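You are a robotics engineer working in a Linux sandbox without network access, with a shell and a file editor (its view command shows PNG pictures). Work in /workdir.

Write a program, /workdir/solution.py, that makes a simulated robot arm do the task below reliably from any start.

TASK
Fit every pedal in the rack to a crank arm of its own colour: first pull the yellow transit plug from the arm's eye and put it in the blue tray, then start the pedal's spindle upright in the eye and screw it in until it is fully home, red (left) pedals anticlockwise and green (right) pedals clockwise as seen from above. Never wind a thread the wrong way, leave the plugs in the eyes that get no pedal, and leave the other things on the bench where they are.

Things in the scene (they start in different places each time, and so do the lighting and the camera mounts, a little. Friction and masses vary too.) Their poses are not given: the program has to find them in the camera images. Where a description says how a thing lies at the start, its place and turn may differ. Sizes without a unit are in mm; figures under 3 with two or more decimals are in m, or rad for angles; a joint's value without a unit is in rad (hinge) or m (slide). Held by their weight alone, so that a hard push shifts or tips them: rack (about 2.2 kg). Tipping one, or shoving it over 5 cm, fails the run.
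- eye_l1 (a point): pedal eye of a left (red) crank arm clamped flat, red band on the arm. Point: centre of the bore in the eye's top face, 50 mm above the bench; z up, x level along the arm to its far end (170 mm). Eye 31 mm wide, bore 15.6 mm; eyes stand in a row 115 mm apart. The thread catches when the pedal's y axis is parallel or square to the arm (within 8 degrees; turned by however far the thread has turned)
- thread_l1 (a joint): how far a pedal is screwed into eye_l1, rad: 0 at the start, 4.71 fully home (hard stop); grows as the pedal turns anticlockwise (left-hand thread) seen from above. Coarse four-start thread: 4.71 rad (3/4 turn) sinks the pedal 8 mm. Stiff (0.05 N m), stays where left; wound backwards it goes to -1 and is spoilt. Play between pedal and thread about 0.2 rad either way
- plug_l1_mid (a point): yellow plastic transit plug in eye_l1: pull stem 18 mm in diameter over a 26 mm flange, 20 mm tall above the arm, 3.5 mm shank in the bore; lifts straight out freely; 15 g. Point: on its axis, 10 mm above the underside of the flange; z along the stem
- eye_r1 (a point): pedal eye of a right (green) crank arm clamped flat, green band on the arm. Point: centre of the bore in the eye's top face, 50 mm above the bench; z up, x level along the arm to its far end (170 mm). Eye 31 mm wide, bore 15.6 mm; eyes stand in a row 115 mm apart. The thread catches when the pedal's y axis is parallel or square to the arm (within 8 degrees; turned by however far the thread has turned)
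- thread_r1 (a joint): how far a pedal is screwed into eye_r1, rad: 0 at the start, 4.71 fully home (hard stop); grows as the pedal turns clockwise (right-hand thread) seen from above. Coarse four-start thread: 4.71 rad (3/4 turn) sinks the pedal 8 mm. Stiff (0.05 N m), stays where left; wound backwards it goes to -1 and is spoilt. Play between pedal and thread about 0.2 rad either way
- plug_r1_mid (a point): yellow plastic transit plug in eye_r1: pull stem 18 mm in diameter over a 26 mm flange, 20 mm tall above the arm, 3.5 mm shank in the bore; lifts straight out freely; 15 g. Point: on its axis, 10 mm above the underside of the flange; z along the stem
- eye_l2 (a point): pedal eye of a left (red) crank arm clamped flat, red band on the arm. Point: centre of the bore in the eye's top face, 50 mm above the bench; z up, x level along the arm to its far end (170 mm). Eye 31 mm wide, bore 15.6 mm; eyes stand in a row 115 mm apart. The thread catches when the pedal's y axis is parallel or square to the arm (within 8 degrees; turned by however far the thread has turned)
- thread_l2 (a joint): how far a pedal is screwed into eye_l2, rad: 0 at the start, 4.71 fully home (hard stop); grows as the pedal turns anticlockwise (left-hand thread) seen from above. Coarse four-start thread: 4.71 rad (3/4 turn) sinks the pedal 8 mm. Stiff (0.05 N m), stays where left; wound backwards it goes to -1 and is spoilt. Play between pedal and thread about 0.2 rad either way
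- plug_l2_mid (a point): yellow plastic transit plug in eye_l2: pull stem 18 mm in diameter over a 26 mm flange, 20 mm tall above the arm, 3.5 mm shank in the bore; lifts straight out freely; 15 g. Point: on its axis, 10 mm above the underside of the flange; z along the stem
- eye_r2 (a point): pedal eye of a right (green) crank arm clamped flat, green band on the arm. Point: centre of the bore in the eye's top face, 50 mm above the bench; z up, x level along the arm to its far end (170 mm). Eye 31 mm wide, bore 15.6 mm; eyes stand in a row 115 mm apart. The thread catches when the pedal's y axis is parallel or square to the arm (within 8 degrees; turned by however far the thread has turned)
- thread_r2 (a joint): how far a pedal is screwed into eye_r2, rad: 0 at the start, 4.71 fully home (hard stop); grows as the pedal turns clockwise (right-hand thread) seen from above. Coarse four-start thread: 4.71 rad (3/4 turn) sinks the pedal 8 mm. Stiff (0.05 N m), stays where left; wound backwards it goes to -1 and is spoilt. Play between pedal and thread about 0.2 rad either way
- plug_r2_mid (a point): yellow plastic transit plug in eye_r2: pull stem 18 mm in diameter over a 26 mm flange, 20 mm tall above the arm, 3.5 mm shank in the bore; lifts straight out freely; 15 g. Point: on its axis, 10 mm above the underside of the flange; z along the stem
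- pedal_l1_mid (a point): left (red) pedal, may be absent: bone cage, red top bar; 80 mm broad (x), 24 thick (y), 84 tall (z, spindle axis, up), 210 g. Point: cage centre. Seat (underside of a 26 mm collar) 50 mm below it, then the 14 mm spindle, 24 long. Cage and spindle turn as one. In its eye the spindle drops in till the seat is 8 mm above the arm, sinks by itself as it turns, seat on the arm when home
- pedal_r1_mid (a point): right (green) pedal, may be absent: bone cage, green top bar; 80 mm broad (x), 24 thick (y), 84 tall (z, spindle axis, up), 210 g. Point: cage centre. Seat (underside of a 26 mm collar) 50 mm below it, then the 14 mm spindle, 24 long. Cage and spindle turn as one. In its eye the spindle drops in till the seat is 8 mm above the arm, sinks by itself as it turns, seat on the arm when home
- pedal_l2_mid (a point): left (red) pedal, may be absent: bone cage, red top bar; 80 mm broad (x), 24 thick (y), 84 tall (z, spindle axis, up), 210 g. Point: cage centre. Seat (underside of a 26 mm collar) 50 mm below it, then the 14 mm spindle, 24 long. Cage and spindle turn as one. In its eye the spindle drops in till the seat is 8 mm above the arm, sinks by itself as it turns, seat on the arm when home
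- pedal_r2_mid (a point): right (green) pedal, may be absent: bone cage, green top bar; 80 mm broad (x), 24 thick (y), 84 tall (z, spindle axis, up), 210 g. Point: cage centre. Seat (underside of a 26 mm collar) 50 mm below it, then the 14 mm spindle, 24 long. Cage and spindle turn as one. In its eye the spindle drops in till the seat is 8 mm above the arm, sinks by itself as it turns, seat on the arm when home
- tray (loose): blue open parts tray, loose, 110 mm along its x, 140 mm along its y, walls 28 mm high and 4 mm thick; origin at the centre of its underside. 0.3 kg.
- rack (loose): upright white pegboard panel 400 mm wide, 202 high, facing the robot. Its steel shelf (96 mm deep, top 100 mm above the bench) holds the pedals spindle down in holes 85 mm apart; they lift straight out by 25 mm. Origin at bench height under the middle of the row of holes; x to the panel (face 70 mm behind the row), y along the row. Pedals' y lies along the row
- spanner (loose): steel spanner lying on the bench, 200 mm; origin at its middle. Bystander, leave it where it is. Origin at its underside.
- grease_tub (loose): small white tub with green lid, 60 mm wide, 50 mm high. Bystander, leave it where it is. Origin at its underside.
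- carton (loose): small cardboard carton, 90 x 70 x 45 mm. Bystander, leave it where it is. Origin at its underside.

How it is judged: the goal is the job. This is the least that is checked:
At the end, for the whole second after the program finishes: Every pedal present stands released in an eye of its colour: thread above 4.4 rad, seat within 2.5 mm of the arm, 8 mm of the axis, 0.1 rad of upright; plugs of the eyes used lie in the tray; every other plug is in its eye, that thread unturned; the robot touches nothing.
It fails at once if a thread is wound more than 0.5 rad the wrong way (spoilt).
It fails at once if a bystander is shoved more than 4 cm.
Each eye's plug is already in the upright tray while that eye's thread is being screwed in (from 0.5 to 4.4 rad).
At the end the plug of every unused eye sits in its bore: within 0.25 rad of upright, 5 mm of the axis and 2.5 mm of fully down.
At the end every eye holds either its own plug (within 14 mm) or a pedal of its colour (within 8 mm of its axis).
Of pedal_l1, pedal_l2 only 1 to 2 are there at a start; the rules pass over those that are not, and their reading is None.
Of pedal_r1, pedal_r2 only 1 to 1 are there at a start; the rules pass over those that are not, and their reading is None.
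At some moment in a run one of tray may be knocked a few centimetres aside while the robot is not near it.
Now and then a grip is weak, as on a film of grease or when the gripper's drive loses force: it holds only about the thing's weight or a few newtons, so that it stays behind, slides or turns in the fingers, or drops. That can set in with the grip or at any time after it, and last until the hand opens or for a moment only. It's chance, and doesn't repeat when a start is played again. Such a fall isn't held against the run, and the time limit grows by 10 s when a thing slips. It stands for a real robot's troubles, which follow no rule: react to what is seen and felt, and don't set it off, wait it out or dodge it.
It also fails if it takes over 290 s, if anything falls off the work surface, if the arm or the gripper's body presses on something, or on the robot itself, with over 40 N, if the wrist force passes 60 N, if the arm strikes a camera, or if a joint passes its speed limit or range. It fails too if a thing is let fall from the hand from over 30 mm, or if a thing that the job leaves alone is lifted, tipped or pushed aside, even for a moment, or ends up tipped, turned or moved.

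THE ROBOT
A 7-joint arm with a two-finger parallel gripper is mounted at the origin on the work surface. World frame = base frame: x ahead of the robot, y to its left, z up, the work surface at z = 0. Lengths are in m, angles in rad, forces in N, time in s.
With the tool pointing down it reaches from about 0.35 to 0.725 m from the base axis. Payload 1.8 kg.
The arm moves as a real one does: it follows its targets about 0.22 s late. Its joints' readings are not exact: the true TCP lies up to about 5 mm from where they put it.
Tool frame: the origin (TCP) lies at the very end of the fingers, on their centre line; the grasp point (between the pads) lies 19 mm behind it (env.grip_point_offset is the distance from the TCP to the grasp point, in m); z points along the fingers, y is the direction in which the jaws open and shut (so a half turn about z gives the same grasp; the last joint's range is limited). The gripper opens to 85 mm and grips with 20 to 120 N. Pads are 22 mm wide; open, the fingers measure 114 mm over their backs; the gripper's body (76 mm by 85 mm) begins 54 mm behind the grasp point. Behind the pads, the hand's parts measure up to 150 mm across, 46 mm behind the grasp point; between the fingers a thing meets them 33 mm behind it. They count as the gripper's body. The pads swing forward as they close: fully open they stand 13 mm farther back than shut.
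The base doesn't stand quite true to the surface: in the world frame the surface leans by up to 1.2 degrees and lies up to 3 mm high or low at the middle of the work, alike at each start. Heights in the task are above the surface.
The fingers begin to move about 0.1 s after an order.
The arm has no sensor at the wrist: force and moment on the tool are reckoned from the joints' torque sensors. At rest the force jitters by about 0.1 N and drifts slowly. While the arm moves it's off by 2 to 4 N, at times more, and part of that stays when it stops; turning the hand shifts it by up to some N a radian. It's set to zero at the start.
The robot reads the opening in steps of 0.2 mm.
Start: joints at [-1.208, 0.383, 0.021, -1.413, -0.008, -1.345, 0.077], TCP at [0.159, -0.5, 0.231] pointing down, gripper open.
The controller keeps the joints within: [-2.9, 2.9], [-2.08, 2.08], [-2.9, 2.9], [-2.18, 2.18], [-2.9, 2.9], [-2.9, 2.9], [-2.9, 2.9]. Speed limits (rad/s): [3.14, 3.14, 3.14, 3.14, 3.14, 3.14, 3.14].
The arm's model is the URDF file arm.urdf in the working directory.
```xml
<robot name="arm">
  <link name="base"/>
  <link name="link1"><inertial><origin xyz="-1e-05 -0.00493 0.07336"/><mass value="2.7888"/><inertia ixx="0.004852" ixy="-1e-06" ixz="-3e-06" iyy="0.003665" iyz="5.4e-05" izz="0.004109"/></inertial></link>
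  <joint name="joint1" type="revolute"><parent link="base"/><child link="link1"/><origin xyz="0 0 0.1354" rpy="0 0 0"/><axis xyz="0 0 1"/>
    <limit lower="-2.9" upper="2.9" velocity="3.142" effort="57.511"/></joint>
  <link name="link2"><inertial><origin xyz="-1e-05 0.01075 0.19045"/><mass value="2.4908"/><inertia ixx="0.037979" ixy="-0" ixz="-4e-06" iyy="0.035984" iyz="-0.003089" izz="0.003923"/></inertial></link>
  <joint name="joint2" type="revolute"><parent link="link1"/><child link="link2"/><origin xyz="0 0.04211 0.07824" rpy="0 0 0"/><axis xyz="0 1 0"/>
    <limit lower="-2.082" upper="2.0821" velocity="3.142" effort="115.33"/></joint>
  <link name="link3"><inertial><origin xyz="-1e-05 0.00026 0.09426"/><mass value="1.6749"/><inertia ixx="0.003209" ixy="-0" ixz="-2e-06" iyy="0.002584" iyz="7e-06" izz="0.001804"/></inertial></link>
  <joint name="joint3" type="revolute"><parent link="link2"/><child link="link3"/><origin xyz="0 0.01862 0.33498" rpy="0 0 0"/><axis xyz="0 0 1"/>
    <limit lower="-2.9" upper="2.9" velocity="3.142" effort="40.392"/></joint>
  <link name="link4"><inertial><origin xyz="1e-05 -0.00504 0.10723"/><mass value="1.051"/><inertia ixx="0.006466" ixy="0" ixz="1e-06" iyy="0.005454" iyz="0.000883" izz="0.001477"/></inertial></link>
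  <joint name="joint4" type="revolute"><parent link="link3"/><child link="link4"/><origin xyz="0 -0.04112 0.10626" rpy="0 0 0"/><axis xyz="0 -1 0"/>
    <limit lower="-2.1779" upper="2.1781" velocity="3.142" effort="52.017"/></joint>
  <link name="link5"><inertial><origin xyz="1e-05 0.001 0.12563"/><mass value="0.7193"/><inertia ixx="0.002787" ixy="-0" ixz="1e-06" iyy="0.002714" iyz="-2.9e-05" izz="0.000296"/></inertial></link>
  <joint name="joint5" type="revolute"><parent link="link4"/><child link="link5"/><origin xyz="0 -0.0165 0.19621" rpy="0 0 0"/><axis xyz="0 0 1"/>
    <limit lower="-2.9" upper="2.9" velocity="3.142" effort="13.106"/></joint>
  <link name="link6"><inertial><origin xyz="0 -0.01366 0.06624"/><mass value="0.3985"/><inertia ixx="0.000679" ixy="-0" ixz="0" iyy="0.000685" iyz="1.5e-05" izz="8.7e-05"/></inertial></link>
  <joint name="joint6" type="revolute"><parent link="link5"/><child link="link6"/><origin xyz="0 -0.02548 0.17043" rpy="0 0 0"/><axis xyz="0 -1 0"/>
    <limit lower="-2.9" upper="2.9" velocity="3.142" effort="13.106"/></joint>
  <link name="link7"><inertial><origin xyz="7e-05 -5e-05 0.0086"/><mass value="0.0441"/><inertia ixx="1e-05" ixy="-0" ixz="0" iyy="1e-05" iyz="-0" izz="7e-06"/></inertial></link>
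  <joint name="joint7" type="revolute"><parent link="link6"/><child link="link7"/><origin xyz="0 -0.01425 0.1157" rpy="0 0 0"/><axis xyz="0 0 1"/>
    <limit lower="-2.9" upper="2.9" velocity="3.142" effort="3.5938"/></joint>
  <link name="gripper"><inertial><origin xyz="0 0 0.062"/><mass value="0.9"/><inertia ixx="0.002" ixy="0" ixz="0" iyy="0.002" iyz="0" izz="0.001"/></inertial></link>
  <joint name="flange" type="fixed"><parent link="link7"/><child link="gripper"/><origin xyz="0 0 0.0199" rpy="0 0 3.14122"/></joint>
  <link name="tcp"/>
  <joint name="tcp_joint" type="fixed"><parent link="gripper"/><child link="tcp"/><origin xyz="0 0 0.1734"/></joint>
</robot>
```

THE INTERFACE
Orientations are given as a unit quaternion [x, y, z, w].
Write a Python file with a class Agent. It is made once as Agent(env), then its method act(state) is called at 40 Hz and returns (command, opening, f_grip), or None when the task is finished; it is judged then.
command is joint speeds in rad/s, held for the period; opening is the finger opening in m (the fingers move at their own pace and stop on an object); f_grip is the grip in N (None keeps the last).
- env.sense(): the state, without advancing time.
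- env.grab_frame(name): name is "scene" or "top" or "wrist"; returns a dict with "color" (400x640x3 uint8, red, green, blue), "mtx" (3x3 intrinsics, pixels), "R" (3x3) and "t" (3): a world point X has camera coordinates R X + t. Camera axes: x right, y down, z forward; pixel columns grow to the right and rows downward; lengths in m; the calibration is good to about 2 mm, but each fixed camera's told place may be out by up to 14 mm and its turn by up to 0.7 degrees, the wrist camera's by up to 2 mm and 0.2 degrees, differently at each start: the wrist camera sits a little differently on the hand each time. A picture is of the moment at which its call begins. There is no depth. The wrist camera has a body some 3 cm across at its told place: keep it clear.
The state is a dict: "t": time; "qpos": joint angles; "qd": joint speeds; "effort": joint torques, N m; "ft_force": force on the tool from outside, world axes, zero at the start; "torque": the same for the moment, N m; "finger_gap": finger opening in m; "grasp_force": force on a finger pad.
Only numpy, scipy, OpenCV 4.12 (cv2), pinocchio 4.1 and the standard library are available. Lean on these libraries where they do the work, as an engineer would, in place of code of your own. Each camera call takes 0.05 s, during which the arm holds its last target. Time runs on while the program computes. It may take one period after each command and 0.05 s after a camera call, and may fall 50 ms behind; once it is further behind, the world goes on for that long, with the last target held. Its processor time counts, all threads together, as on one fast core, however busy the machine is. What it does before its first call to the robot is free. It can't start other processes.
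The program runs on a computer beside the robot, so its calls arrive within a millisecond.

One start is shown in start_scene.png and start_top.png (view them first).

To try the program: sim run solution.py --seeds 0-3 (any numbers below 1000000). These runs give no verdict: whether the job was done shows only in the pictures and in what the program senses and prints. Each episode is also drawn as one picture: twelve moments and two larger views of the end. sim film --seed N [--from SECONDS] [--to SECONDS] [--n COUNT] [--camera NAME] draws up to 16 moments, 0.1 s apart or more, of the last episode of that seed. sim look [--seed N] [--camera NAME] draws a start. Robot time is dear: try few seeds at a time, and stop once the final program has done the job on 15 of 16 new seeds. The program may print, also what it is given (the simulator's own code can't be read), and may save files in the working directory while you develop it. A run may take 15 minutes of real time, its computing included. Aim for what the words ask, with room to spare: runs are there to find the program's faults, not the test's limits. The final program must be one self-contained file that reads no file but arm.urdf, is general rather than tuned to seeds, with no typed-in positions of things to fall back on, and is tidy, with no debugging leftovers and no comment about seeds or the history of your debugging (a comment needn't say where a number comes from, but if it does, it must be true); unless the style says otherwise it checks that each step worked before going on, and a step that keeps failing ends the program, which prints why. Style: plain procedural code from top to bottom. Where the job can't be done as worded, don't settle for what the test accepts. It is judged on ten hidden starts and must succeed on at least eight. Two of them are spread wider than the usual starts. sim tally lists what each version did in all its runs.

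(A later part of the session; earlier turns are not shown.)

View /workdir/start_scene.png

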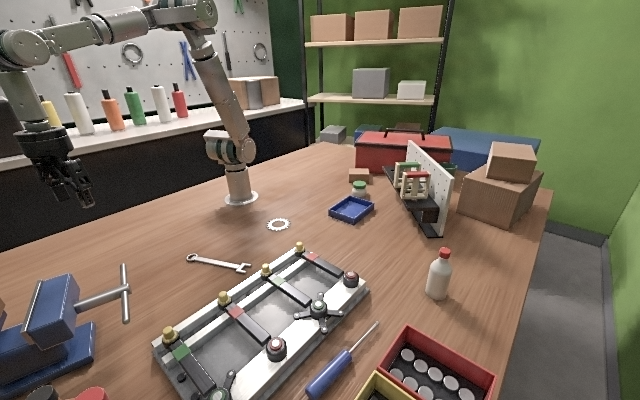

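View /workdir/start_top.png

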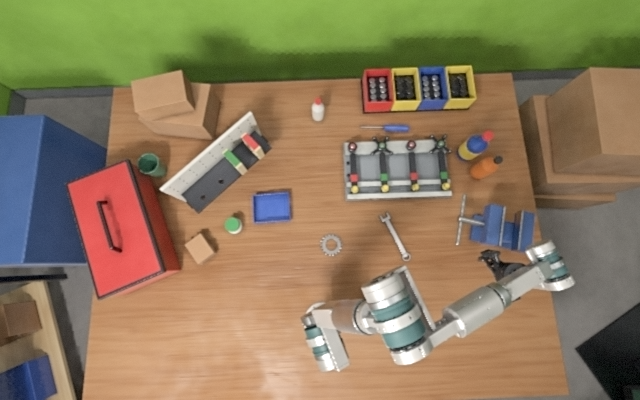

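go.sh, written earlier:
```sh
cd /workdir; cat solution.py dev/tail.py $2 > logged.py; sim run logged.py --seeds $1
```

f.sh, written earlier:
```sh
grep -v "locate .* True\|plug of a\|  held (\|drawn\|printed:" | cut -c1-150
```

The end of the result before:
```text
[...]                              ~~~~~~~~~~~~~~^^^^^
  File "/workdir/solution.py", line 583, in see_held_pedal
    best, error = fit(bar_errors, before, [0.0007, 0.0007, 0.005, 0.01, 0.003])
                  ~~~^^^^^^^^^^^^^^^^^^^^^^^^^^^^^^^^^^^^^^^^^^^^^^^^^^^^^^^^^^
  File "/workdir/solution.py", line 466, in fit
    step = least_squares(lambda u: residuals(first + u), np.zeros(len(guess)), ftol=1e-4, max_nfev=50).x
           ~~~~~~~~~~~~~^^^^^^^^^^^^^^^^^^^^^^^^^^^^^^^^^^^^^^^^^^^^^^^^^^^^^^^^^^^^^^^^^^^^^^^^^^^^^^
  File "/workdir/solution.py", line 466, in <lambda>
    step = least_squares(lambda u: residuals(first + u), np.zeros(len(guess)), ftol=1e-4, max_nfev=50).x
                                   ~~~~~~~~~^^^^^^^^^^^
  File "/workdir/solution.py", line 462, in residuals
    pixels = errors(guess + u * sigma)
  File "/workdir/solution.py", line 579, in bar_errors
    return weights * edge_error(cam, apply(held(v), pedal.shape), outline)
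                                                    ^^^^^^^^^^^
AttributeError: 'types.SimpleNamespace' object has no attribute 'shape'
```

```bash
cd /workdir && wc -l solution.py && sed -n 1,400p solution.py
```

```bash
cd /workdir && sed -n 400,800p solution.py
```

```bash
cd /workdir && sed -n 800,1200p solution.py; cat dev/go.sh dev/f.sh dev/ed.py; sim tally
```

```text
1228 solution.py
"""Fit the pedals in the rack to crank arms of their own colour.

The top camera gives rough places. Wrist views of the cranks and the pedals then
calibrate the arm, the wrist camera and the lean of the bench in one fit, and all
later work is done in that bench frame (z up from the surface).

Every step is a generator that yields one joint target per control period.
A pose is a 4x4 matrix, or a vector (x, y, z, yaw, pitch, roll). The hand frame
lies at the TCP, with z back along the fingers and x towards the wrist camera.
"""
from itertools import combinations, product
from types import SimpleNamespace

import cv2
import numpy as np
import pinocchio as pin
from scipy.interpolate import CubicSpline
from scipy.optimize import least_squares
from scipy.signal import find_peaks
from scipy.spatial.distance import cdist

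cv2.setNumThreads(1)

DT = 0.025
MODEL = pin.buildModelFromUrdf("arm.urdf")
DATA = MODEL.createData()
TCP = MODEL.getFrameId("tcp")
FLIP = np.diag([1.0, -1.0, -1.0, 1.0])
JOINT_LIMIT = np.array([2.9, 2.08, 2.9, 2.18, 2.9, 2.9, 2.9]) - 0.03
JOINT_SPEED = 2.6
WRIST_RANGE = 2.75          # how far the last joint is wound
SAFE_FORCE = 25.0           # a free move stops at this force

EYE_Z = 0.050
EYE_PITCH = 0.115
BAND_X = 0.045              # from the bore to the middle of the colour band
THREAD_TURN = 4.71
THREAD_DEPTH = 0.008
THREAD_PLAY = 0.2
FULL_TURN = THREAD_TURN + THREAD_PLAY
THREAD_SENSE = {"red": 1, "green": -1}
SHELF_Z = 0.100
RACK_PITCH = 0.085
PEDAL_TOP = 0.092           # pedal frame: origin at the seat, z along the spindle
PEDAL_FOOT = np.array([[0.0395, 0.0, 0.008]])   # lower edge of the cage's end face
SPINDLE = 0.024
PEDAL_GRASP_Z = 0.060       # TCP above the seat
PLUG_GRASP_Z = 0.007        # TCP above the eye
PLUG_RADIUS = 0.013
TRAY_HALF = np.array([0.055, 0.070])
TRAY_RIM = 0.028
NEAREST = 0.365             # least distance from the base axis at which the hand gets down to the bench
CLEAR_Z = 0.245             # TCP height that clears the rack

PEDAL_GRIP, PEDAL_OPENING = 80.0, 0.050
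PLUG_GRIP, PLUG_OPENING = 30.0, 0.040
TRIES = 4

# Hue range (OpenCV units), least saturation and least value of each colour.
COLOURS = {"red": (168, 4, 85, 25), "green": (45, 88, 65, 25),
           "yellow": (19, 38, 100, 45), "blue": (102, 128, 90, 35), "bone": (18, 45, 75, 50)}

# Expected size of each calibration error.
CAL_SIGMA = np.r_[[0.005] * 7,              # joint readings
                  [0.0015] * 3, [0.002] * 3,    # wrist camera's place and turn
                  0.004, 1.0, 1.0,          # its focal length (share) and centre (pixels)
                  0.003, 0.012, 0.012]      # height and lean of the bench

robot = SimpleNamespace()   # readings, targets and calibration
scene = SimpleNamespace()   # eyes, pedals, tray and rack, as far as they are known


class Failed(Exception):
    """A step that cannot be completed."""


class Dropped(Exception):
    """The fingers have closed past the thing they held."""


# ---------------------------------------------------------------- geometry

def pose(x=0.0, y=0.0, z=0.0, yaw=0.0, pitch=0.0, roll=0.0):
    T = np.eye(4)
    T[:3, :3] = pin.rpy.rpyToMatrix(roll, pitch, yaw)
    T[:3, 3] = x, y, z
    return T


def apply(T, points):
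    return points @ T[:3, :3].T + T[:3, 3]


def wrap(angle, period=2 * np.pi):
    return (angle + period / 2) % period - period / 2


def heading(angle):
    return np.array([np.cos(angle), np.sin(angle)])


def bearing(vector):
    return np.arctan2(vector[1], vector[0])


def outward(yaw, xy):
    """Of yaw and its opposite, the one that points away from the base."""
    return bearing(xy) + wrap(yaw - bearing(xy), np.pi)


def box(xs, ys, zs):
    return np.array([[x, y, z] for x in xs for y in ys for z in zs])


# Coloured parts, in the frame of an eye or of a pedal.
BAND = box((BAND_X - 0.013, BAND_X + 0.013), (-0.0124, 0.0124), (0.0,))
HUB_RING = np.array([np.r_[[0.170, 0] + 0.011 * heading(k * np.pi / 10), z]
                     for k in range(20) for z in (0.0075, 0.012)])
# At either end a top bar's colour stops at the cage's post, or runs over it and down its end face.
BAR_ENDS = (box((0.033,), (-0.012, 0.012), (PEDAL_TOP,)),
            box((0.0398,), (-0.012, 0.012), (PEDAL_TOP - 0.011, PEDAL_TOP - 0.0005)))
BARS = [np.r_[front, back * [-1, 1, 1]] for front in BAR_ENDS for back in BAR_ENDS]
CAGE_MID = 0.050
CAGE_HALF = np.array([0.040, 0.012, 0.042])
CAGE = box((-1, 1), (-1, 1), (-1, 1)) * CAGE_HALF + [0, 0, CAGE_MID]

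# Hand frame: the fingers round a plug, and the parts above them that stand out farthest.
FINGERS = box((-0.012, 0.012), (-0.031, -0.01, 0.01, 0.031), (0.0,))
HAND = np.r_[box((-0.02, 0.02), (-0.07, 0.07), (0.065,)), box((-0.04, 0.04), (-0.043, 0.043), (0.073,)),
             box((0.066, 0.098), (0.0,), (0.128, 0.160)), box((-0.05, 0.05), (-0.05, 0.05), (0.2, 0.3))]
PALM_EDGE = np.array([[0.010, 0.0, 0.073]])     # hides what lies lower in the wrist image


# -------------------------------------------------------------- kinematics

def nominal_hand(q):
    pin.framesForwardKinematics(MODEL, DATA, q)
    return DATA.oMf[TCP].homogeneous @ FLIP


def bench_from_base(cal):
    return pose(z=cal[16], pitch=cal[17], roll=cal[18], x=0.5) @ pose(x=-0.5)


def hand_pose(q, cal=None):
    cal = robot.cal if cal is None else cal
    return bench_from_base(cal) @ nominal_hand(q + cal[:7])


def solve_joints(hand, q):
    """Joints near q that put the hand at a pose, the third joint kept still; None if there are none."""
    goal = np.linalg.inv(bench_from_base(robot.cal)) @ hand
    q = q + robot.cal[:7]
    for _ in range(40):
        now = nominal_hand(q)
        error = np.r_[goal[:3, 3] - now[:3, 3], pin.log3(goal[:3, :3] @ now[:3, :3].T)]
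        if np.linalg.norm(error) < 1e-5:
            q = q - robot.cal[:7]
            return q if np.all(np.abs(q) < JOINT_LIMIT) else None
        J = pin.computeFrameJacobian(MODEL, DATA, q, TCP, pin.LOCAL_WORLD_ALIGNED)
        J[:, 2] = 0
        step = J.T @ np.linalg.solve(J @ J.T + 1e-6 * np.eye(6), error)
        q = q + step / max(1.0, np.abs(step).max() / 0.3)
    return None


def vector_of(T, near_yaw):
    roll, pitch, yaw = pin.rpy.matrixToRpy(T[:3, :3])
    return np.r_[T[:3, 3], near_yaw + wrap(yaw - near_yaw), pitch, roll]


def tool_vector(q):
    """Pose vector of the steered frame: the hand, or the pedal it holds."""
    return vector_of(hand_pose(q) @ robot.tool, q[0] - q[6])


def joints_for(vector, q, tool):
    joints = solve_joints(pose(*vector) @ np.linalg.inv(tool), q)
    if joints is None or np.abs(joints - q).max() > 0.5:
        raise Failed(f"the pose {np.round(vector, 3)} is out of reach")
    return joints


def straight_path(q, start, goal, tool):
    """Joint path from q that takes the frame `tool` in a straight line between two pose vectors."""
    count = 2 + int(np.linalg.norm((goal - start) / [0.015, 0.015, 0.015, 0.1, 0.1, 0.1]))
    path = [q]
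    for vector in np.linspace(start, goal, count)[1:]:
        path.append(joints_for(vector, path[-1], tool))
    return np.array(path)


# ------------------------------------------------------------------ motion

def force():
    return np.asarray(robot.state["ft_force"])


def gap():
    return robot.state["finger_gap"]


def check_grip():
    if robot.held_gap is not None and gap() < 0.6 * robot.held_gap:
        robot.lost_at = hand_pose(np.array(robot.state["qpos"]))[:2, 3]
        raise Dropped


def wait(seconds):
    for _ in range(round(seconds / DT)):
        yield robot.q


def settle():
    """Wait until the arm has caught up with its target."""
    yield from wait(0.3)
    for _ in range(30):
        if np.abs(robot.state["qd"]).max() < 0.012:
            break
        yield robot.q


def align_target():
    """Take the resting arm's readings as its target; the arm must touch nothing."""
    yield from wait(0.9)
    readings = []
    for _ in range(10):
        readings.append(robot.state["qpos"])
        yield robot.q
    robot.q = np.mean(readings, axis=0)


def reach(joints):
    while np.abs(joints - robot.q).max() > 1e-9:
        yield joints


def relax():
    """Pull the target back to where the arm is."""
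    yield from reach(np.array(robot.state["qpos"]))


def follow(path, speed=0.35, limit=SAFE_FORCE):
    """Run smoothly along a joint path. False if the hand met something."""
    distance = np.linalg.norm(nominal_hand(path[-1])[:3, 3] - nominal_hand(path[0])[:3, 3])
    turn = np.abs(np.diff(path, axis=0)).sum(axis=0).max()
    seconds = max(0.2, distance / speed, 1.8 * distance ** 0.5, turn / 1.3, 0.8 * turn ** 0.5)
    u = np.linspace(0, 1, round(seconds / DT) + 1)[1:]
    rest = force()
    for joints in CubicSpline(np.linspace(0, 1, len(path)), path)(u * u * (3 - 2 * u)):
        yield from reach(joints)
        check_grip()
        if np.linalg.norm(force() - rest) > limit:
            yield from relax()
            return False
    return True


def move(xy=None, z=None, yaw=None, speed=0.35):
    """Take the steered frame straight to an upright pose; what is not given stays. False if it met something."""
    here = tool_vector(robot.q)
    goal = np.r_[here[:2] if xy is None else xy[:2], here[2] if z is None else z,
                 here[3] if yaw is None else yaw, 0.0, 0.0]
    return (yield from follow(straight_path(robot.q, here, goal, robot.tool), speed))


def travel(xy, z, yaw, over):
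    """Go to a pose without dipping below the height `over` on the way."""
    here = tool_vector(robot.q)
    legs = [(None, over, None)] if here[2] < over - 0.005 else []
    legs += [(xy, max(z, over), yaw)] + ([(xy, z, yaw)] if z < over else [])
    for leg in legs:
        if not (yield from move(*leg)):
            raise Failed(f"the arm ran into something on its way to {np.round(xy, 3)}")


def lower(z, speed, limit):
    """Go straight down to z, or until the upward force has grown by `limit`. True on contact."""
    vector = tool_vector(robot.q)
    rest = force()
    for height in np.r_[np.arange(vector[2], z, -speed * DT), [z] * 10]:
        vector[2] = height
        yield joints_for(vector, robot.q, robot.tool)
        check_grip()
        change = force() - rest
        if change[2] > limit or np.linalg.norm(change) > SAFE_FORCE:
            yield from relax()
            return True
    return False


def close_hand(grip):
    robot.opening, robot.grip = 0.0, grip
    yield from wait(0.25)
    for _ in range(40):
        before = gap()
        yield from wait(0.1)
        if before - gap() < 0.0003:
            break
    robot.held_gap = gap()


def open_hand(opening):
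    robot.opening, robot.tool, robot.held_gap = opening, np.eye(4), None
    for _ in range(60):
        yield robot.q
        if gap() > opening - 0.003:
            break


# ------------------------------------------------------------------ vision

def white_balance(name, image):
    """Take the colour cast of the light out of an image, by the greys in that camera's first image."""
    if name not in robot.gains:
        _, saturation, value = cv2.split(cv2.cvtColor(image, cv2.COLOR_RGB2HSV))
        grey = image[(saturation < 55) & (value > 80) & (value < 240)].mean(axis=0)
        robot.gains[name] = (grey.min() / grey).astype(np.float32)
    return image * robot.gains[name]


def take_view(name):
    q = np.array(robot.env.sense()["qpos"])
    frame = robot.env.grab_frame(name)
    told = np.eye(4)
    told[:3, :3], told[:3, 3] = frame["R"].T, -frame["R"].T @ frame["t"]
    mount = np.linalg.inv(nominal_hand(q)) @ told if name == "wrist" else None
    rgb = white_balance(name, frame["color"])
    return SimpleNamespace(rgb=rgb, hsv=cv2.cvtColor(rgb.astype(np.uint8), cv2.COLOR_RGB2HSV),
                           K=np.array(frame["mtx"]), q=q, told=told, mount=mount)


def look():
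    yield from settle()
    view = take_view("wrist")
    yield robot.q
    return view


def camera(view, cal=None):
    """Calibrated intrinsics and bench-frame pose of the camera that took a view."""
    cal = robot.cal if cal is None else cal
    if view.mount is None:
        return view.K, bench_from_base(cal) @ view.told
    K = view.K * [1 + cal[13], 1 + cal[13], 1]
    K[:2, 2] += cal[14:16]
    return K, hand_pose(view.q, cal) @ view.mount @ pose(*cal[7:13])


def project(cam, points):
    K, T = cam
    rays = (points - T[:3, 3]) @ T[:3, :3] @ K.T
    return rays[:, :2] / rays[:, 2:]


def on_level(cam, pixels, z):
    """Where the rays through pixels meet the level z."""
    K, T = cam
    rays = np.c_[pixels, np.ones(len(pixels))] @ np.linalg.inv(K).T @ T[:3, :3].T
    return T[:2, 3] + rays[:, :2] * (z - T[2, 3]) / rays[:, 2:]


def colour_mask(view, colour, pale=False):
    """Pixels of a colour; `pale` also lets in those that glare has washed out."""
    low, high, saturation, value = COLOURS[colour]
    if pale:
        saturation *= 0.4
    elif view.mount is None:
        saturation *= 0.7   # from afar, small things blur into their surroundings
    h, s, v = cv2.split(view.hsv)
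    hue = (h >= low) & (h <= high) if low < high else (h >= low) | (h <= high)
    mask = (hue & (s >= saturation) & (v >= value)).astype(np.uint8)
    return cv2.morphologyEx(mask, cv2.MORPH_OPEN, np.ones((3, 3)))


def sample(view, pixels):
    pixels = pixels.astype(np.float32)
    return cv2.remap(view.rgb, pixels[..., 0], pixels[..., 1], cv2.INTER_LINEAR,
                     borderMode=cv2.BORDER_REPLICATE)


def sharpen(view, points, normals):
    """Shift edge points along their normals to where the colour is half way across the edge."""
    offsets = np.linspace(-2.5, 2.5, 21)
    for _ in range(2):
        colours = sample(view, points[:, None] + offsets[:, None] * normals[:, None])
        colours = colours - colours[:, -1:]
        inside = np.sum(colours * colours[:, :1], axis=2) / (np.sum(colours[:, :1] ** 2, axis=2) + 1e-6)
        points = points + normals * (offsets[0] + 5.0 * np.clip(inside, 0, 1).mean(axis=1))[:, None]
    return points


def trace(view, mask):
    """Sub-pixel outline of every patch in a mask."""
    found = []
    for contour in cv2.findContours(mask, cv2.RETR_EXTERNAL, cv2.CHAIN_APPROX_NONE)[0]:
        if len(contour) >= 10:
            points = contour[:, 0].astype(float)
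            along = np.roll(points, -2, axis=0) - np.roll(points, 2, axis=0)
            normals = along[:, ::-1] * [-1, 1] / (np.linalg.norm(along, axis=1)[:, None] + 1e-9)
```

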